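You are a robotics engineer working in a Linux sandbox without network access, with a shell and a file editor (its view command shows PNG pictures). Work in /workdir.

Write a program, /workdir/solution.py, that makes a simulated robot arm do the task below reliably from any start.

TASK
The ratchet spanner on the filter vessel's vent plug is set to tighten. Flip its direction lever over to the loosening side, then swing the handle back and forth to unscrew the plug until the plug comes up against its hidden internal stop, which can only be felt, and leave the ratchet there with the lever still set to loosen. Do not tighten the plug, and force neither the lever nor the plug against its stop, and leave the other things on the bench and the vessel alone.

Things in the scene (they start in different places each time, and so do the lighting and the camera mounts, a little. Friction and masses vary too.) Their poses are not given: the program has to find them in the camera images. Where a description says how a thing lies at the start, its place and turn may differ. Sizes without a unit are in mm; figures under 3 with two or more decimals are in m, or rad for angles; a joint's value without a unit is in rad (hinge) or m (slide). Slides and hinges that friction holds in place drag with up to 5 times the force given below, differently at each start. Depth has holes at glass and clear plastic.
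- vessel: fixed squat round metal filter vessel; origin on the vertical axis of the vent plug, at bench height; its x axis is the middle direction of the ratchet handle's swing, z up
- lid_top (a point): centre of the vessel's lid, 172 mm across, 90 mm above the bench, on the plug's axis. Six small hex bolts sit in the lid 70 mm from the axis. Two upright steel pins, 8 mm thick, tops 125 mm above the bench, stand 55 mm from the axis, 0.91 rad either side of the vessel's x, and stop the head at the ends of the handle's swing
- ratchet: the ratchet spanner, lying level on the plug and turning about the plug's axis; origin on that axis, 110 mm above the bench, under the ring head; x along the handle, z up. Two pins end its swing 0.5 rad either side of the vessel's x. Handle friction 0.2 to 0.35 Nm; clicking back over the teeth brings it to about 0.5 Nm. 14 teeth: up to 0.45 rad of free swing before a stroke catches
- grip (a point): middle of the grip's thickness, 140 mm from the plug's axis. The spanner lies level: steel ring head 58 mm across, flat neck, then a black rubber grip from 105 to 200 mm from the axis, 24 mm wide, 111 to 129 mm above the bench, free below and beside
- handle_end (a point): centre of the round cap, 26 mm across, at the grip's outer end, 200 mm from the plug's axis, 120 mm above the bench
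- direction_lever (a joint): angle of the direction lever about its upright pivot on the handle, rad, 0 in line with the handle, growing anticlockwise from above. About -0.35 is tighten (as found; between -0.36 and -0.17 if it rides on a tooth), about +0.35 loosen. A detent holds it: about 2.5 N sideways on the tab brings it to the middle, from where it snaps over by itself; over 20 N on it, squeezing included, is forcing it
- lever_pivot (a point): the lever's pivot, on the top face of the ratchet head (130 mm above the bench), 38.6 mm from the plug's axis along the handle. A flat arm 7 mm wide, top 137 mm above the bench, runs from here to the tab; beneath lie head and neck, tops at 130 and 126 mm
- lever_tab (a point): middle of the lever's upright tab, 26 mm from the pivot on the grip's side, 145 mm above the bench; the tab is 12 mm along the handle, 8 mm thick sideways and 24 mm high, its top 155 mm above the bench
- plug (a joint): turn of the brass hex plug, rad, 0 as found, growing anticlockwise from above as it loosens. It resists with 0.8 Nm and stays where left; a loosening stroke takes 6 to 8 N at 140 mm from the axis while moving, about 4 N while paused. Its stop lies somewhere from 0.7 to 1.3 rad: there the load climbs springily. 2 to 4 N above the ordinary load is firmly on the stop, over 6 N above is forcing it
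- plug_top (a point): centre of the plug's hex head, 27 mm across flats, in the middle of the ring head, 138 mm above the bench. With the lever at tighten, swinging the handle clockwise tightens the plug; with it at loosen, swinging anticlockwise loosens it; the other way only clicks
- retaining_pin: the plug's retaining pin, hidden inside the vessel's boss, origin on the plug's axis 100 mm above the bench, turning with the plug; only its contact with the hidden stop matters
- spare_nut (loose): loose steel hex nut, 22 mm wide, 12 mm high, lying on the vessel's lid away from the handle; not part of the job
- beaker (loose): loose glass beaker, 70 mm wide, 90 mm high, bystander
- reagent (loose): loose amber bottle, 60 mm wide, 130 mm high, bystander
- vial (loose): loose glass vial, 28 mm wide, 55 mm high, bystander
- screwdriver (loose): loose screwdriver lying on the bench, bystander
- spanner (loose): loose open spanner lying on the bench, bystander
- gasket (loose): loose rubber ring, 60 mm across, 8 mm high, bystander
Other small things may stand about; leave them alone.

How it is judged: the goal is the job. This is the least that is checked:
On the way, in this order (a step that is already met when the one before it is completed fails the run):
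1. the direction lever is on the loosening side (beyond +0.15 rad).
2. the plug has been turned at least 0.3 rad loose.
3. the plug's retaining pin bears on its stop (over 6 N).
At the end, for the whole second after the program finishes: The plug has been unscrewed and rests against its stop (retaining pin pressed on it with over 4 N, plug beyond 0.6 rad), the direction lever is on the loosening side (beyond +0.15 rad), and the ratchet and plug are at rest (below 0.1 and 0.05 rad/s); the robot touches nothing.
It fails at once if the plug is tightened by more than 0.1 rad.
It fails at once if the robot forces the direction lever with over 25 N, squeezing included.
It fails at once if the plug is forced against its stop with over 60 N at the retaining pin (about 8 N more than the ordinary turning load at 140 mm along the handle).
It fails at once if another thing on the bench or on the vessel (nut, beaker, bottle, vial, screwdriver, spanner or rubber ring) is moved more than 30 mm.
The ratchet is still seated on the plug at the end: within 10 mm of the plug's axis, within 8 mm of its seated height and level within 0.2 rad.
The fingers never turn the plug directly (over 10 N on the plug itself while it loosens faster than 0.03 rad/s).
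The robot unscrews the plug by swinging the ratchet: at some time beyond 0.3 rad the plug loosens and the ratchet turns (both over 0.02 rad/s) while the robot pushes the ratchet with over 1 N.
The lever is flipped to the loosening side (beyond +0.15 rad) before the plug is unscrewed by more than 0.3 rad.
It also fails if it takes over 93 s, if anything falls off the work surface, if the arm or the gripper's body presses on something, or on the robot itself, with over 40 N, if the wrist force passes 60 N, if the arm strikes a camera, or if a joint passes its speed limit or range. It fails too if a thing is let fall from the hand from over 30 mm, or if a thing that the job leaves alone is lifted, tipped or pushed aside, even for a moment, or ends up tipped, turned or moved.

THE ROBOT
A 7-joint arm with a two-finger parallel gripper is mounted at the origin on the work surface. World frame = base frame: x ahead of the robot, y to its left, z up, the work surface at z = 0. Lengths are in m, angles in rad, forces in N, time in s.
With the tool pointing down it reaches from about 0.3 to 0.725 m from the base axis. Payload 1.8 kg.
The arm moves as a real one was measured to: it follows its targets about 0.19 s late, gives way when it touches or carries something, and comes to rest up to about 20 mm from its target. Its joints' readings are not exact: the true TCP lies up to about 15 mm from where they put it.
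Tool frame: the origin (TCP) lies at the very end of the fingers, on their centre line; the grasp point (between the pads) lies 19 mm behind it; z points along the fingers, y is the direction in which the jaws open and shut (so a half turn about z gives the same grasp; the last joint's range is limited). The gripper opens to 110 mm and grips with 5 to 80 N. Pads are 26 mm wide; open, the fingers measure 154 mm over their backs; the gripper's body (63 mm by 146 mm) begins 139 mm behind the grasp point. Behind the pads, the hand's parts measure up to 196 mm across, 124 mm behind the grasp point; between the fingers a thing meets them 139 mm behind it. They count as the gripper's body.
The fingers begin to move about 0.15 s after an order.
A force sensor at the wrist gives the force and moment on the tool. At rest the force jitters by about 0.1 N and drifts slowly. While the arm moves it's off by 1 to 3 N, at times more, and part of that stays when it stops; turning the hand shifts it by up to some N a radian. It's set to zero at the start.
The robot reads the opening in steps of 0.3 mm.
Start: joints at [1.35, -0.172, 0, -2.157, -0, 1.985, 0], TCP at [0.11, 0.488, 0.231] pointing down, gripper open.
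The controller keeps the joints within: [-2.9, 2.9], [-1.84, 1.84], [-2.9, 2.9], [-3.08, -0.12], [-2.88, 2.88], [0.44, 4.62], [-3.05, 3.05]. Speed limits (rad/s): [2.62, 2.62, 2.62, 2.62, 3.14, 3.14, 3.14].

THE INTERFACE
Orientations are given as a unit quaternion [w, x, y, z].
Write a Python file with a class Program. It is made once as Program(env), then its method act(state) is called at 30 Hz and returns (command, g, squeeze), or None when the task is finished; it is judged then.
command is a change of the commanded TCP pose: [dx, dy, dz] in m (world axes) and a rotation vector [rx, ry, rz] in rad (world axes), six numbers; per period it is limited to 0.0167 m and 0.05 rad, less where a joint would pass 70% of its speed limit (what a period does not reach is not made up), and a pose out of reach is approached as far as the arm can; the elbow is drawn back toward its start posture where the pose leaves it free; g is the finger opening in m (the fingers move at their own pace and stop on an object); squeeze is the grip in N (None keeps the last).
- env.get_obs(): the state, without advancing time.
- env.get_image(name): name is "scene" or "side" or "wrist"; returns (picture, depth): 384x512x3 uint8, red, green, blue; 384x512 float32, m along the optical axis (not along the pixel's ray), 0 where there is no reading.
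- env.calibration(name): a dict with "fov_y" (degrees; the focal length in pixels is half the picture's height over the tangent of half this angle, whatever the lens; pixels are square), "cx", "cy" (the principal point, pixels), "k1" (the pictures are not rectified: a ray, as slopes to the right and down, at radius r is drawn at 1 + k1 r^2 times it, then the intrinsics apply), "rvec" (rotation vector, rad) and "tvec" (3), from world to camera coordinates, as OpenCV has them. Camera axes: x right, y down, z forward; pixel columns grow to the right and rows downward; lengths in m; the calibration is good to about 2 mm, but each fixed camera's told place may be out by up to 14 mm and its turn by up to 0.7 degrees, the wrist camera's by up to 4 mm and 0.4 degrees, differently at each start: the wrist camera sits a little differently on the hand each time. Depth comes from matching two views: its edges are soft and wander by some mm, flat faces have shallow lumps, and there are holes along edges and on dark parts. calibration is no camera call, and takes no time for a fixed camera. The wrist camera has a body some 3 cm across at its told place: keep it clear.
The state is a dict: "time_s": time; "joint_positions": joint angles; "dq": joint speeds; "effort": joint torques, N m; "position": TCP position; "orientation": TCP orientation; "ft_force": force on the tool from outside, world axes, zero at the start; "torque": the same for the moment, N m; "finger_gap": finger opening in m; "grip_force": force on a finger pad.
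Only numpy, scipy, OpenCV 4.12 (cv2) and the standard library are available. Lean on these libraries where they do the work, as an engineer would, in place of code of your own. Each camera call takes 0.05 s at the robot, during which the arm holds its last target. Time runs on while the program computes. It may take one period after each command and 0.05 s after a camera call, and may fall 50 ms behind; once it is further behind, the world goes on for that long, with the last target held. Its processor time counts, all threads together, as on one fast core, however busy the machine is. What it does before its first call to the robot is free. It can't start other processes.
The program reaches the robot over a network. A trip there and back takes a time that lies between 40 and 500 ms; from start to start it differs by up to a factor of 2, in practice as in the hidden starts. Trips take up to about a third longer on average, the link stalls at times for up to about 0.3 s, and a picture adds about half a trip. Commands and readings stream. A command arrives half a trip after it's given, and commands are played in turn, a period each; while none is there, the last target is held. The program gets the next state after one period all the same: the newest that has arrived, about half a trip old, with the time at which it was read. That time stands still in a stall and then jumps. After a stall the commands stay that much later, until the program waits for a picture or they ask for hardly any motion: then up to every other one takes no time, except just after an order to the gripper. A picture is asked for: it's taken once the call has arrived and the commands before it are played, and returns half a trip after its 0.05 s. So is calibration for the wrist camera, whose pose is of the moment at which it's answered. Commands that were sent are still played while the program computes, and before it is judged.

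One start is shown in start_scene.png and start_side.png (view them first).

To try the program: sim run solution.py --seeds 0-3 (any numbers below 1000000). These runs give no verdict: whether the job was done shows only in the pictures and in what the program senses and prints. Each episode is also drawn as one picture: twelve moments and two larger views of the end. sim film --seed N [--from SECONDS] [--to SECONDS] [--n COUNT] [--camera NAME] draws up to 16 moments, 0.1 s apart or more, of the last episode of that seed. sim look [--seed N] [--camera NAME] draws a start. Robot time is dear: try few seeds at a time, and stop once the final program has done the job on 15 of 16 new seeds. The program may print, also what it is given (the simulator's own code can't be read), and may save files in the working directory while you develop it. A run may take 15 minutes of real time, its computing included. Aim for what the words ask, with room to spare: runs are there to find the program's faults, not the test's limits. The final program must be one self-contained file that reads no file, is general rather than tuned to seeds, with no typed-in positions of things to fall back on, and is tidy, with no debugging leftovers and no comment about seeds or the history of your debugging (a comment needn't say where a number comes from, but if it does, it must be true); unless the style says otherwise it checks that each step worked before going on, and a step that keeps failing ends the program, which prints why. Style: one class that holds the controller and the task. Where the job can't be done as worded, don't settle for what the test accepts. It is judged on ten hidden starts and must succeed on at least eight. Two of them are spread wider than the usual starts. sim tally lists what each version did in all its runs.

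```bash
cd /workdir; ls -la; sim --help; nproc; python3 -V
```

View /workdir/start_scene.png

View /workdir/start_side.png

```text
total 520
drwxr-xr-x  3 agent agent   4096 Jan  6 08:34 .
drwxr-xr-x 23 root  root    4096 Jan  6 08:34 ..
drwxr-xr-x  2 agent agent   4096 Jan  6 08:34 pics
-rw-r--r--  1 agent agent 273067 Jan  1  1970 start_scene.png
-rw-r--r--  1 agent agent 241861 Jan  1  1970 start_side.png
usage: sim [-h] {run,look,film,tally} ...

positional arguments:
  {run,look,film,tally}

options:
  -h, --help            show this help message and exit
4
Python 3.13.15
```

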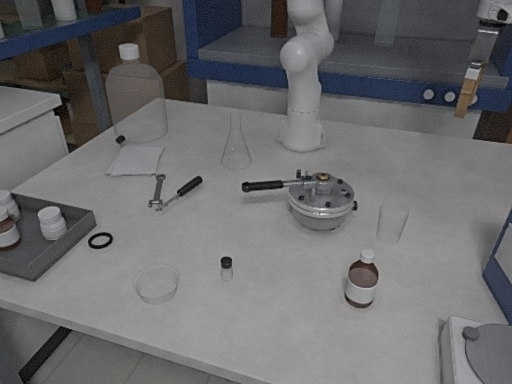

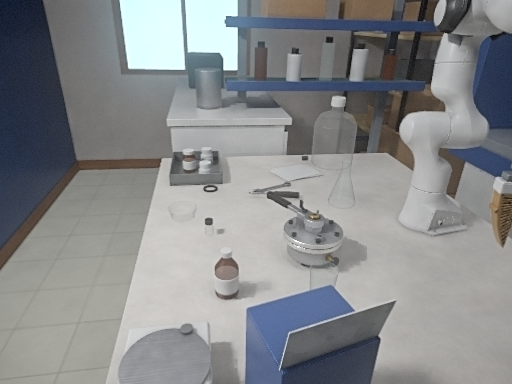

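```bash
cd /workdir; for c in run look film tally; do sim $c --help; done; ls pics; python3 -c "import matplotlib; print(matplotlib.__version__)"; pip list 2>/dev/null
```

```bash
cd /workdir; sim look --seed 1 --camera wrist; for s in 1 2 3 4 5 6; do sim look --seed $s --camera scene; done; ls pics
```

```text
usage: sim run [-h] [--seeds SEEDS] [--film] program

positional arguments:
  program

options:
  -h, --help     show this help message and exit
  --seeds SEEDS
  --film
usage: sim look [-h] [--seed SEED] [--camera CAMERA]

options:
  -h, --help       show this help message and exit
  --seed SEED
  --camera CAMERA
usage: sim film [-h] [--seed SEED] [--from START] [--to STOP] [--n N]
                [--camera CAMERA]

options:
  -h, --help       show this help message and exit
  --seed SEED
  --from START
  --to STOP
  --n N
  --camera CAMERA
usage: sim tally [-h] [program]

positional arguments:
  program

options:
  -h, --help  show this help message and exit
Traceback (most recent call last):
  File "<string>", line 1, in <module>
    import matplotlib; print(matplotlib.__version__)
    ^^^^^^^^^^^^^^^^^
ModuleNotFoundError: No module named 'matplotlib'
```

```text
picture: /workdir/pics/look_1.png
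picture: /workdir/pics/look_2.png
picture: /workdir/pics/look_3.png
picture: /workdir/pics/look_4.png
picture: /workdir/pics/look_5.png
picture: /workdir/pics/look_6.png
picture: /workdir/pics/look_7.png
look_1.png
look_2.png
look_3.png
look_4.png
look_5.png
look_6.png
look_7.png
```

```bash
cd /workdir; python3 -c "
import cv2,numpy as np
ims=[cv2.imread(f'pics/look_{i}.png') for i in range(1,8)]
print([i.shape for i in ims])
ims.append(ims[0]*0)
cv2.imwrite('m.png',np.vstack([np.hstack(ims[:4]),np.hstack(ims[4:])]))"
```

View /workdir/m.png

```text
[(384, 512, 3), (384, 512, 3), (384, 512, 3), (384, 512, 3), (384, 512, 3), (384, 512, 3), (384, 512, 3)]
```

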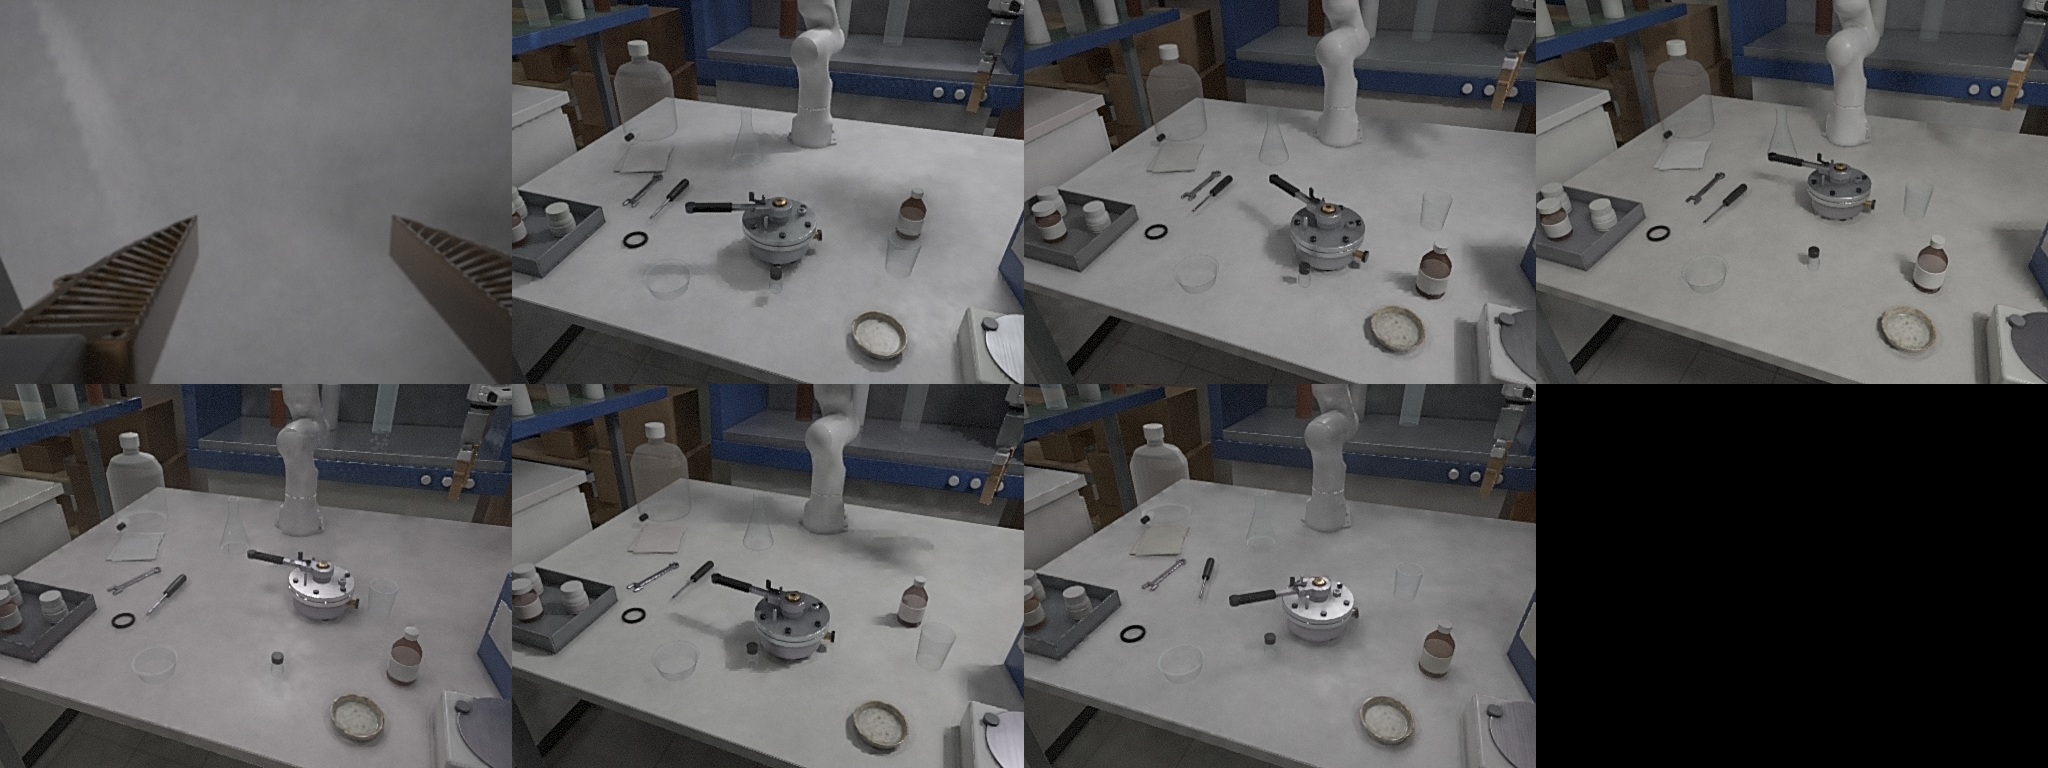

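```bash
cd /workdir; mkdir -p data; cat > probe0.py <<'E'
import numpy as np, pickle, time
class Program:
    def __init__(s, env):
        s.env=env
    def act(s, st):
        d={'st':st}
        for n in ('scene','side','wrist'):
            d[n]=(s.env.get_image(n), s.env.calibration(n))
            print(n, d[n][1], s.env.get_obs()['time_s'])
        print(st)
        pickle.dump(d,open('/workdir/data/p0_%d.pkl'%int(time.time()*1000),'wb'))
        return None
E
time sim run probe0.py --seeds 0-3; ls data pics
```

```text
seed 0: ran (1.69 s)
  peaks (forces smoothed over 0.04 s; joint_speed as a share of its limit): {'wrist_N': 0.04, 'joint_speed': 0.0}
  printed:
    scene {'fov_y': 50.99741437473162, 'cx': 252.52806680223503, 'cy': 197.1708708650105, 'k1': 0.03373022524111579, 'rvec': array([ 1.35572681,  1.95115487, -1.02358039]), 'tvec': array([ 0.1960555 , -0.20778521,  1.50816041])} 0.0917
    side {'fov_y': 55.7856002567974, 'cx': 257.2783280558522, 'cy': 197.63748343292727, 'k1': 0.02582043793092405, 'rvec': array([ 0.16730607,  2.57086   , -1.62002304]), 'tvec': array([0.58123784, 0.07337819, 1.25538442])} 0.2
    wrist {'fov_y': 50.97223234941754, 'cx': 258.5460822170135, 'cy': 192.04687352600172, 'k1': 0.040195728620837166, 'rvec': array([-2.89227038,  0.31964411,  0.03713351]), 'tvec': array([0.02264681, 0.45722844, 0.57121783])} 0.375
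    {'time_s': 0.0, 'joint_positions': array([ 1.34999892e+00, -1.69390882e-01, -8.71514715e-06, -2.15645205e+00,
            1.24996322e-08,  1.98526535e+00,  2.01645395e-06]), 'dq': array([-1.84177271e-03, -5.37223257e-04, -1.17436464e-03, -2.25128688e-05,
            7.60384035e-04,  2.21042480e-03,  3.79329262e-04]), 'effort': array([ -0.05494288, -27.36733923,  -0.17082485,  25.23894068,
             0.75171096,   2.64477052,   0.07121127]), 'position': array([0.10950548, 0.48784982, 0.23011352]), 'orientation': array([ 5.60519159e-04,  7.80710288e-01,  6.24892503e-01, -7.01467190e-04]), 'ft_force': array([0., 0., 0.]), 'torque': array([-0.00216594, -0.00140101, -0.00325792]), 'grip_force': 0.0, 'finger_gap': 0.11039}
seed 1: ran (1.72 s)
  peaks (forces smoothed over 0.04 s; joint_speed as a share of its limit): {'wrist_N': 0.04, 'joint_speed': 0.0}
  printed:
    scene {'fov_y': 50.99741437473162, 'cx': 252.52806680223503, 'cy': 197.1708708650105, 'k1': 0.03373022524111579, 'rvec': array([ 1.37408023,  1.9105699 , -1.0262438 ]), 'tvec': array([ 0.17603839, -0.22328311,  1.49082335])} 0.1
    side {'fov_y': 55.7856002567974, 'cx': 257.2783280558522, 'cy': 197.63748343292727, 'k1': 0.02582043793092405, 'rvec': array([ 0.23670175,  2.58746828, -1.62694988]), 'tvec': array([0.57540954, 0.04620023, 1.27725526])} 0.225
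    wrist {'fov_y': 50.97223234941754, 'cx': 258.5460822170135, 'cy': 192.04687352600172, 'k1': 0.040195728620837166, 'rvec': array([-2.89227023,  0.31964387,  0.03713347]), 'tvec': array([0.02265088, 0.45722838, 0.57121932])} 0.4
    {'time_s': 0.0, 'joint_positions': array([ 1.35000022e+00, -1.69389694e-01, -1.05230889e-05, -2.15645334e+00,
            3.78716037e-07,  1.98526878e+00, -5.45970687e-07]), 'dq': array([-1.59746229e-03,  8.32377178e-05,  2.01313920e-03,  1.42281555e-03,
            9.70101740e-04,  9.42263023e-04,  8.57977893e-04]), 'effort': array([ -0.04691502, -27.30760434,  -0.14210811,  25.31004839,
             0.80492205,   2.66771291,   0.07027598]), 'position': array([0.10950569, 0.4878503 , 0.23011262]), 'orientation': array([ 5.59971331e-04,  7.80709685e-01,  6.24893256e-01, -7.01296919e-04]), 'ft_force': array([0., 0., 0.]), 'torque': array([ 0.00321494, -0.00735564,  0.00217624]), 'grip_force': 0.0, 'finger_gap': 0.11039}
seed 2: ran (1.69 s)
  peaks (forces smoothed over 0.04 s; joint_speed as a share of its limit): {'wrist_N': 0.04, 'joint_speed': 0.0}
  printed:
    scene {'fov_y': 50.99741437473162, 'cx': 252.52806680223503, 'cy': 197.1708708650105, 'k1': 0.03373022524111579, 'rvec': array([ 1.36764365,  1.94976397, -1.05745568]), 'tvec': array([ 0.21631689, -0.22887774,  1.5101059 ])} 0.1
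    side {'fov_y': 55.7856002567974, 'cx': 257.2783280558522, 'cy': 197.63748343292727, 'k1': 0.02582043793092405, 'rvec': array([ 0.17368834,  2.61292765, -1.60609629]), 'tvec': array([0.60503454, 0.05824508, 1.2804913 ])} 0.2167
    wrist {'fov_y': 50.97223234941754, 'cx': 258.5460822170135, 'cy': 192.04687352600172, 'k1': 0.040195728620837166, 'rvec': array([-2.8922703 ,  0.3196444 ,  0.03713368]), 'tvec': array([0.02265795, 0.45722508, 0.57121899])} 0.375
    {'time_s': 0.0, 'joint_positions': array([ 1.35000197e+00, -1.69389649e-01, -9.68929836e-06, -2.15645217e+00,
           -1.03173350e-06,  1.98526982e+00,  3.18000770e-07]), 'dq': array([ 8.70407109e-04,  7.49829995e-04,  1.21051145e-03, -1.24051149e-03,
            7.63858227e-04,  8.97906488e-05,  3.41535687e-04]), 'effort': array([-5.60205198e-02, -2.73624342e+01, -2.31386639e-01,  2.52382891e+01,
            7.68075975e-01,  2.64882464e+00,  6.59853089e-03]), 'position': array([0.10950503, 0.48785133, 0.23011324]), 'orientation': array([ 5.59854646e-04,  7.80708976e-01,  6.24894144e-01, -7.00003620e-04]), 'ft_force': array([0., 0., 0.]), 'torque': array([ 0.00080967,  0.00422411, -0.00230061]), 'grip_force': 0.0, 'finger_gap': 0.11039}
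seed 3: ran (1.68 s)
  peaks (forces smoothed over 0.04 s; joint_speed as a share of its limit): {'wrist_N': 0.04, 'joint_speed': 0.0}
  printed:
    scene {'fov_y': 50.99741437473162, 'cx': 252.52806680223503, 'cy': 197.1708708650105, 'k1': 0.03373022524111579, 'rvec': array([ 1.37235338,  1.94543528, -1.04709717]), 'tvec': array([ 0.21595117, -0.23063616,  1.50981775])} 0.0917
    side {'fov_y': 55.7856002567974, 'cx': 257.2783280558522, 'cy': 197.63748343292727, 'k1': 0.02582043793092405, 'rvec': array([ 0.18503378,  2.55343045, -1.67067758]), 'tvec': array([0.5657547 , 0.09586197, 1.27633953])} 0.2083
    wrist {'fov_y': 50.97223234941754, 'cx': 258.5460822170135, 'cy': 192.04687352600172, 'k1': 0.040195728620837166, 'rvec': array([-2.89227008,  0.31964455,  0.03713365]), 'tvec': array([0.02265025, 0.45722809, 0.5712189 ])} 0.3667
    {'time_s': 0.0, 'joint_positions': array([ 1.35000071e+00, -1.69389882e-01, -1.09841326e-05, -2.15645232e+00,
            2.12352973e-06,  1.98526810e+00,  7.26791835e-07]), 'dq': array([-1.67940057e-06,  1.07956409e-03, -1.20416868e-04, -8.51518073e-04,
           -4.55667729e-05, -1.34244774e-03,  1.23662517e-04]), 'effort': array([ 4.62597229e-03, -2.73369253e+01, -2.00199707e-01,  2.51837361e+01,
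            7.66522977e-01,  2.68349628e+00,  8.27429085e-02]), 'position': array([0.10950524, 0.48785063, 0.23011313]), 'orientation': array([ 5.59153294e-04,  7.80710293e-01,  6.24892498e-01, -7.01613534e-04]), 'ft_force': array([0., 0., 0.]), 'torque': array([-0.00213969, -0.00297455, -0.0045486 ]), 'grip_force': 0.0, 'finger_gap': 0.11039}
4 run
data:
p0_1799224592783.pkl
p0_1799224592978.pkl
p0_1799224593523.pkl
p0_1799224594468.pkl

pics:
look_1.png
look_2.png
look_3.png
look_4.png
look_5.png
look_6.png
look_7.png

real	0m11.731s
user	0m0.052s
sys	0m0.008s
```

```bash
cd /workdir; cat > lib.py <<'E'
import numpy as np, cv2, pickle, glob
from scipy.spatial.transform import Rotation as Rot
def cloud(depth,c):
    h,w=depth.shape; f=h/2/np.tan(np.radians(c['fov_y'])/2)
    u,v=np.meshgrid(np.arange(w),np.arange(h))
    xd=(u-c['cx'])/f; yd=(v-c['cy'])/f; x,y=xd,yd
    for _ in range(4):
        k=1+c['k1']*(x*x+y*y); x,y=xd/k,yd/k
    R=Rot.from_rotvec(c['rvec']).as_matrix()
    return (np.dstack([x*depth,y*depth,depth])-c['tvec'])@R
def hcol(P,d,lo=-.02,hi=.18):
    z=np.clip((P[...,2]-lo)/(hi-lo),0,1)
    im=cv2.applyColorMap((z*255).astype(np.uint8),cv2.COLORMAP_TURBO); im[d==0]=0
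    return im
E
python3 -c "
from lib import *
rows=[]
for f in sorted(glob.glob('data/p0*'))[:2]:
    d=pickle.load(open(f,'rb')); r=[];r2=[]
    for n in ('scene','side','wrist'):
        (im,de),c=d[n]; P=cloud(de,c); r.append(im[...,::-1]); r2.append(hcol(P,de,-.02,.18 if n!='wrist' else .4))
        R=Rot.from_rotvec(c['rvec']).as_matrix(); print(n,-R.T@c['tvec'])
    st=d['st']; T=Rot.from_quat(st['orientation'],scalar_first=True).as_matrix()
    print(T, T.T@(-R.T@c['tvec']-st['position']), T.T@R.T)
    rows+=[np.hstack(r),np.hstack(r2)]
cv2.imwrite('m.png',np.vstack(rows))"
```

View /workdir/m.png

```text
scene [1.3699631  0.28689242 0.6484533 ]
side [0.74758866 1.02624399 0.63012041]
wrist [0.10373448 0.56775465 0.45028113]
[[ 2.19013638e-01  9.75721718e-01 -3.93298441e-04]
 [ 9.75720151e-01 -2.19013992e-01 -1.74902342e-03]
 [-1.79269800e-03 -6.89230561e-07 -9.99998393e-01]] [ 0.07630476 -0.02313055 -0.22030502] [[ 6.83534443e-04 -9.73419494e-01 -2.29028430e-01]
 [ 9.99999751e-01  6.25306451e-04  3.26810011e-04]
 [-1.74910281e-04 -2.29028597e-01  9.73419679e-01]]
scene [1.3594727  0.25521268 0.62457953]
side [0.74910201 1.01738436 0.60694881]
wrist [0.10374185 0.56775642 0.45028063]
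[[ 2.19015853e-01  9.75721220e-01 -3.95173976e-04]
 [ 9.75719650e-01 -2.19016210e-01 -1.75082151e-03]
 [-1.79486321e-03 -2.12134621e-06 -9.99998389e-01]] [ 0.07630843 -0.0231251  -0.22030528] [[ 6.86177590e-04 -9.73419964e-01 -2.29026426e-01]
 [ 9.99999749e-01  6.27524805e-04  3.28923813e-04]
 [-1.76461243e-04 -2.29026594e-01  9.73420150e-01]]
```

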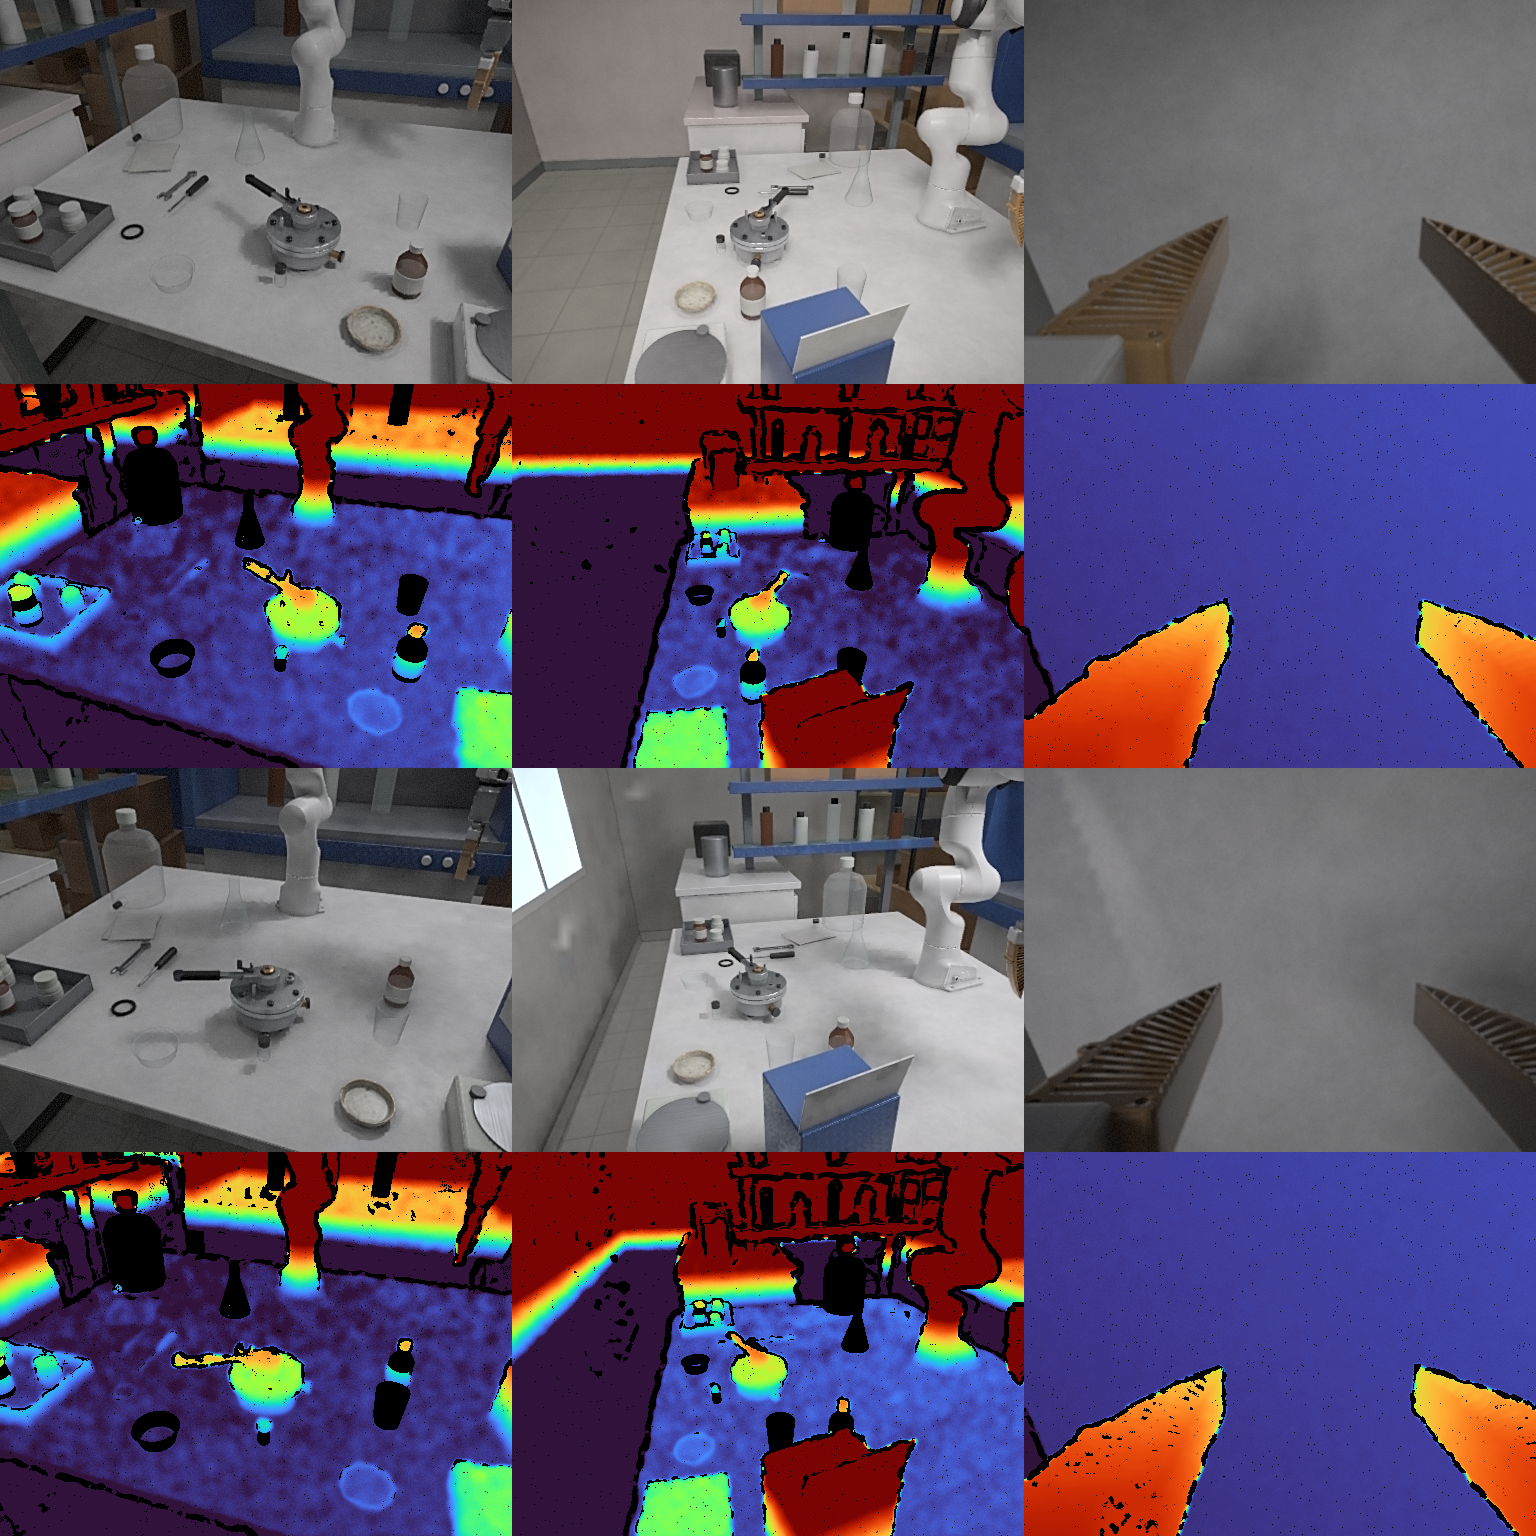

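```bash
cd /workdir; cat > probe1.py <<'E'
import numpy as np, pickle, time, cv2
from scipy.spatial.transform import Rotation as Rot
def cloud(depth,c):
    h,w=depth.shape; f=h/2/np.tan(np.radians(c['fov_y'])/2)
    u,v=np.meshgrid(np.arange(w),np.arange(h))
    xd=(u-c['cx'])/f; yd=(v-c['cy'])/f; x,y=xd,yd
    for _ in range(3):
        k=1+c['k1']*(x*x+y*y); x,y=xd/k,yd/k
    R=Rot.from_rotvec(c['rvec']).as_matrix()
    return (np.dstack([x*depth,y*depth,depth])-c['tvec'])@R
def coarse(de,c):
    P=cloud(de,c)[de>0]
    P=P[(P[:,0]>.15)&(P[:,0]<.9)&(abs(P[:,1])<.5)]
    B=P[abs(P[:,2])<.03][::7]
    for t in (.03,.01,.006):
        A=np.c_[B[:,:2],np.ones(len(B))]; k=np.linalg.lstsq(A,B[:,2],rcond=None)[0]; B=B[abs(A@k-B[:,2])<t]
    P[:,2]-=P[:,:2]@k[:2]+k[2]
    L=P[abs(P[:,2]-.09)<.012]
    g=np.zeros((150,200),np.float32); ij=((L[:,:2]-[.15,-.5])/.005).astype(int); g[ij[:,0],ij[:,1]]=1
    g=cv2.morphologyEx(g,cv2.MORPH_CLOSE,np.ones((3,3)))
    r=np.hypot(*np.mgrid[-25:26,-25:26])*.005
    K=np.where(r<.088,1.,np.where(r<.125,-1.,0))/(r<.088).sum()
    s=cv2.filter2D(g,-1,K,borderType=cv2.BORDER_CONSTANT); i=np.unravel_index(s.argmax(),s.shape)
    ctr=(np.array(i)+.5)*.005+[.15,-.5]
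    d=P[:,:2]-ctr; rr=np.hypot(*d.T); m=(abs(P[:,2]-.125)<.02)&(rr>.07)&(rr<.21)
    a=np.arctan2(d[m,1],d[m,0]); h=np.bincount(((a+np.pi)/.1).astype(int),minlength=63); a0=h.argmax()*.1+.05-np.pi
    da=(a-a0+np.pi)%(2*np.pi)-np.pi
    return ctr,a0+np.median(da[abs(da)<.2]),s.max()
def down(yaw): return Rot.from_euler('z',yaw)*Rot.from_euler('x',np.pi)
class Program:
    def __init__(s, env):
        s.env=env; s.gen=None; s.log=[]; s.pics=[]; s.g=.11; s.tag=''
    def act(s, st):
        s.st=st
        if s.gen is None:
            s.p=st['position'].copy(); s.R=Rot.from_quat(st['orientation'],scalar_first=True); s.gen=s.run()
        try: p,R=next(s.gen)
        except StopIteration:
            pickle.dump((s.log,s.pics),open('/workdir/data/p1_%.3f.pkl'%s.c[0],'wb')); return None
        c=np.r_[p-s.p,(R*s.R.inv()).as_rotvec()]; s.p,s.R=p,R
        s.log.append((st,p,R.as_quat(),s.tag))
        return c,s.g,20
    def pic(s,n='wrist'):
        r=(s.env.get_image(n),s.env.calibration(n),s.env.get_obs(),n); s.pics.append(r); return r
    def move(s,p,R,T):
        p0,R0=s.p,s.R; rv=(R*R0.inv()).as_rotvec(); n=int(T*30)
        for i in range(1,n+1):
            u=i/n; u=u*u*(3-2*u); yield p0+(p-p0)*u, Rot.from_rotvec(rv*u)*R0
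    def wait(s,T):
        for i in range(int(T*30)): yield s.p,s.R
    def run(s):
        e=[]
        for n in ('scene','side'):
            (im,de),c,_,_=s.pic(n); e.append(coarse(de,c)); print(e[-1])
        c=s.c=(e[0][0]+e[1][0])/2; a=e[0][1]
        P=lambda r,a,z,t=0:np.r_[c+r*np.array([np.cos(a),np.sin(a)])+t*np.array([-np.sin(a),np.cos(a)]),z]
        s.tag='go'
        yield from s.move(P(.07,a,.26),down(a+np.pi),3); yield from s.wait(1.2); s.pic()
        yield from s.move(P(.07,a,.19),down(a+np.pi),1); yield from s.wait(1.2); s.pic()
        s.g=0
        yield from s.wait(2); s.pic()
        yield from s.move(P(.065,a,.18,-.025),down(a+np.pi),1); yield from s.wait(1.2); s.pic()
        s.g=.04
        yield from s.move(P(.13,a,.18),down(a+np.pi),1); yield from s.wait(1.2); s.pic()
        s.tag='arc'
        for i in range(90): b=a+.4*i/90; yield P(.13,b,.18),down(b+np.pi)
        yield from s.wait(1)
        for i in range(60): b=a+.4-.8*i/60; yield P(.13,b,.18),down(b+np.pi)
        yield from s.wait(1)
        for i in range(150): b=a-.4+.8*i/150; yield P(.13,b,.18),down(b+np.pi)
        yield from s.wait(1)
E
time sim run probe1.py --seeds 0-2; ls data pics
```

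```text
seed 0: ran (28.22 s)
  peaks (forces smoothed over 0.04 s; joint_speed as a share of its limit): {'wrist_N': 0.99, 'joint_speed': 0.26}
  printed:
    (array([ 0.6675, -0.0775]), np.float64(-2.631017609625044), np.float32(0.729702))
    (array([ 0.6725, -0.0725]), np.float64(-2.5573308154540992), np.float32(0.66906476))
seed 1: ran (28.3 s)
  peaks (forces smoothed over 0.04 s; joint_speed as a share of its limit): {'wrist_N': 1.01, 'joint_speed': 0.33}
  printed:
    (array([0.6325, 0.0575]), np.float64(-1.2244962382637121), np.float32(0.58684486))
    (array([0.6225, 0.0575]), np.float64(-1.1969685975857942), np.float32(0.6670093))
seed 2: ran (28.19 s)
  peaks (forces smoothed over 0.04 s; joint_speed as a share of its limit): {'wrist_N': 0.87, 'joint_speed': 0.2}
  printed:
    (array([0.6425, 0.1325]), np.float64(-2.109831581095724), np.float32(0.6783145))
    (array([0.6575, 0.1325]), np.float64(-2.138583894736267), np.float32(0.67728674))
seed 0 drawn, picture: /workdir/pics/film_7_0.png
seed 1 drawn, picture: /workdir/pics/film_7_1.png
seed 2 drawn, picture: /workdir/pics/film_7_2.png
3 run
data:
p0_1799224592783.pkl
p0_1799224592978.pkl
p0_1799224593523.pkl
p0_1799224594468.pkl
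p1_0.627.pkl
p1_0.650.pkl
p1_0.670.pkl

pics:
film_7_0.png
film_7_1.png
film_7_2.png
look_1.png
look_2.png
look_3.png
look_4.png
look_5.png
look_6.png
look_7.png

real	1m9.775s
user	0m0.053s
sys	0m0.015s
```

```bash
cd /workdir; cat >> lib.py <<'E'
def plot(series,W=1500,H=220,t=None,marks=None):
    """series: list of (title, x, [ys])"""
    out=[]; cols=[(0,0,220),(0,150,0),(220,0,0),(0,140,200),(160,0,160),(0,0,0)]
    for title,x,ys in series:
        im=np.full((H,W,3),255,np.uint8); lo=min(np.nanmin(y) for y in ys); hi=max(np.nanmax(y) for y in ys); hi+=1e-9
        x0,x1=np.min(x),np.max(x)
        X=lambda v:(50+(v-x0)/(x1-x0)*(W-60)); Y=lambda v:(H-15-(v-lo)/(hi-lo)*(H-30))
        def ticks(a,b,n):
            s=10**np.floor(np.log10((b-a)/n)); s*=[k for k in (1,2,5,10) if (b-a)/(s*k)<=n*1.5][0]; return np.arange(np.ceil(a/s),np.floor(b/s)+1)*s
        for v in ticks(lo,hi,6): cv2.line(im,(50,int(Y(v))),(W,int(Y(v))),(220,220,220)); cv2.putText(im,'%.4g'%v,(2,int(Y(v))+4),0,.38,(0,0,0))
        for v in ticks(x0,x1,20): cv2.line(im,(int(X(v)),0),(int(X(v)),H-12),(220,220,220)); cv2.putText(im,'%.4g'%v,(int(X(v))-8,H-2),0,.38,(0,0,0))
        for y,c in zip(ys,cols): cv2.polylines(im,[(np.c_[X(x),Y(y)]*16).astype(np.int32)],False,c,1,cv2.LINE_AA,4)
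        cv2.putText(im,title,(55,12),0,.45,(0,0,0)); out.append(im)
    return np.vstack(out)
E
python3 -c "
from lib import *
rows=[];pl=[]
for f in sorted(glob.glob('data/p1*')):
    log,pics=pickle.load(open(f,'rb')); r=[];r2=[]
    for (im,de),c,st,n in [pics[i] for i in (2,4,5,6)]:
        P=cloud(de,c); r.append(im[...,::-1]); r2.append(hcol(P,de,.07,.18))
    rows+=[np.hstack(r),np.hstack(r2)]
    t=np.array([l[0]['time_s'] for l in log]); p=np.array([l[0]['position'] for l in log]); c=np.array([l[1] for l in log]); F=np.array([l[0]['ft_force'] for l in log])
    er=np.array([(Rot.from_quat(l[0]['orientation'],scalar_first=True)*Rot.from_quat(l[2]).inv()).as_rotvec() for l in log])
    pl+=[('err',t,list(np.clip((p-c).T*1000,-30,30))),('rot',t,list(np.clip(er.T,-.08,.08))),('F',t,list(F.T))]
cv2.imwrite('m.png',np.vstack(rows[:4]));cv2.imwrite('p.png',plot(pl,H=170))"
```

View /workdir/m.png

View /workdir/p.png

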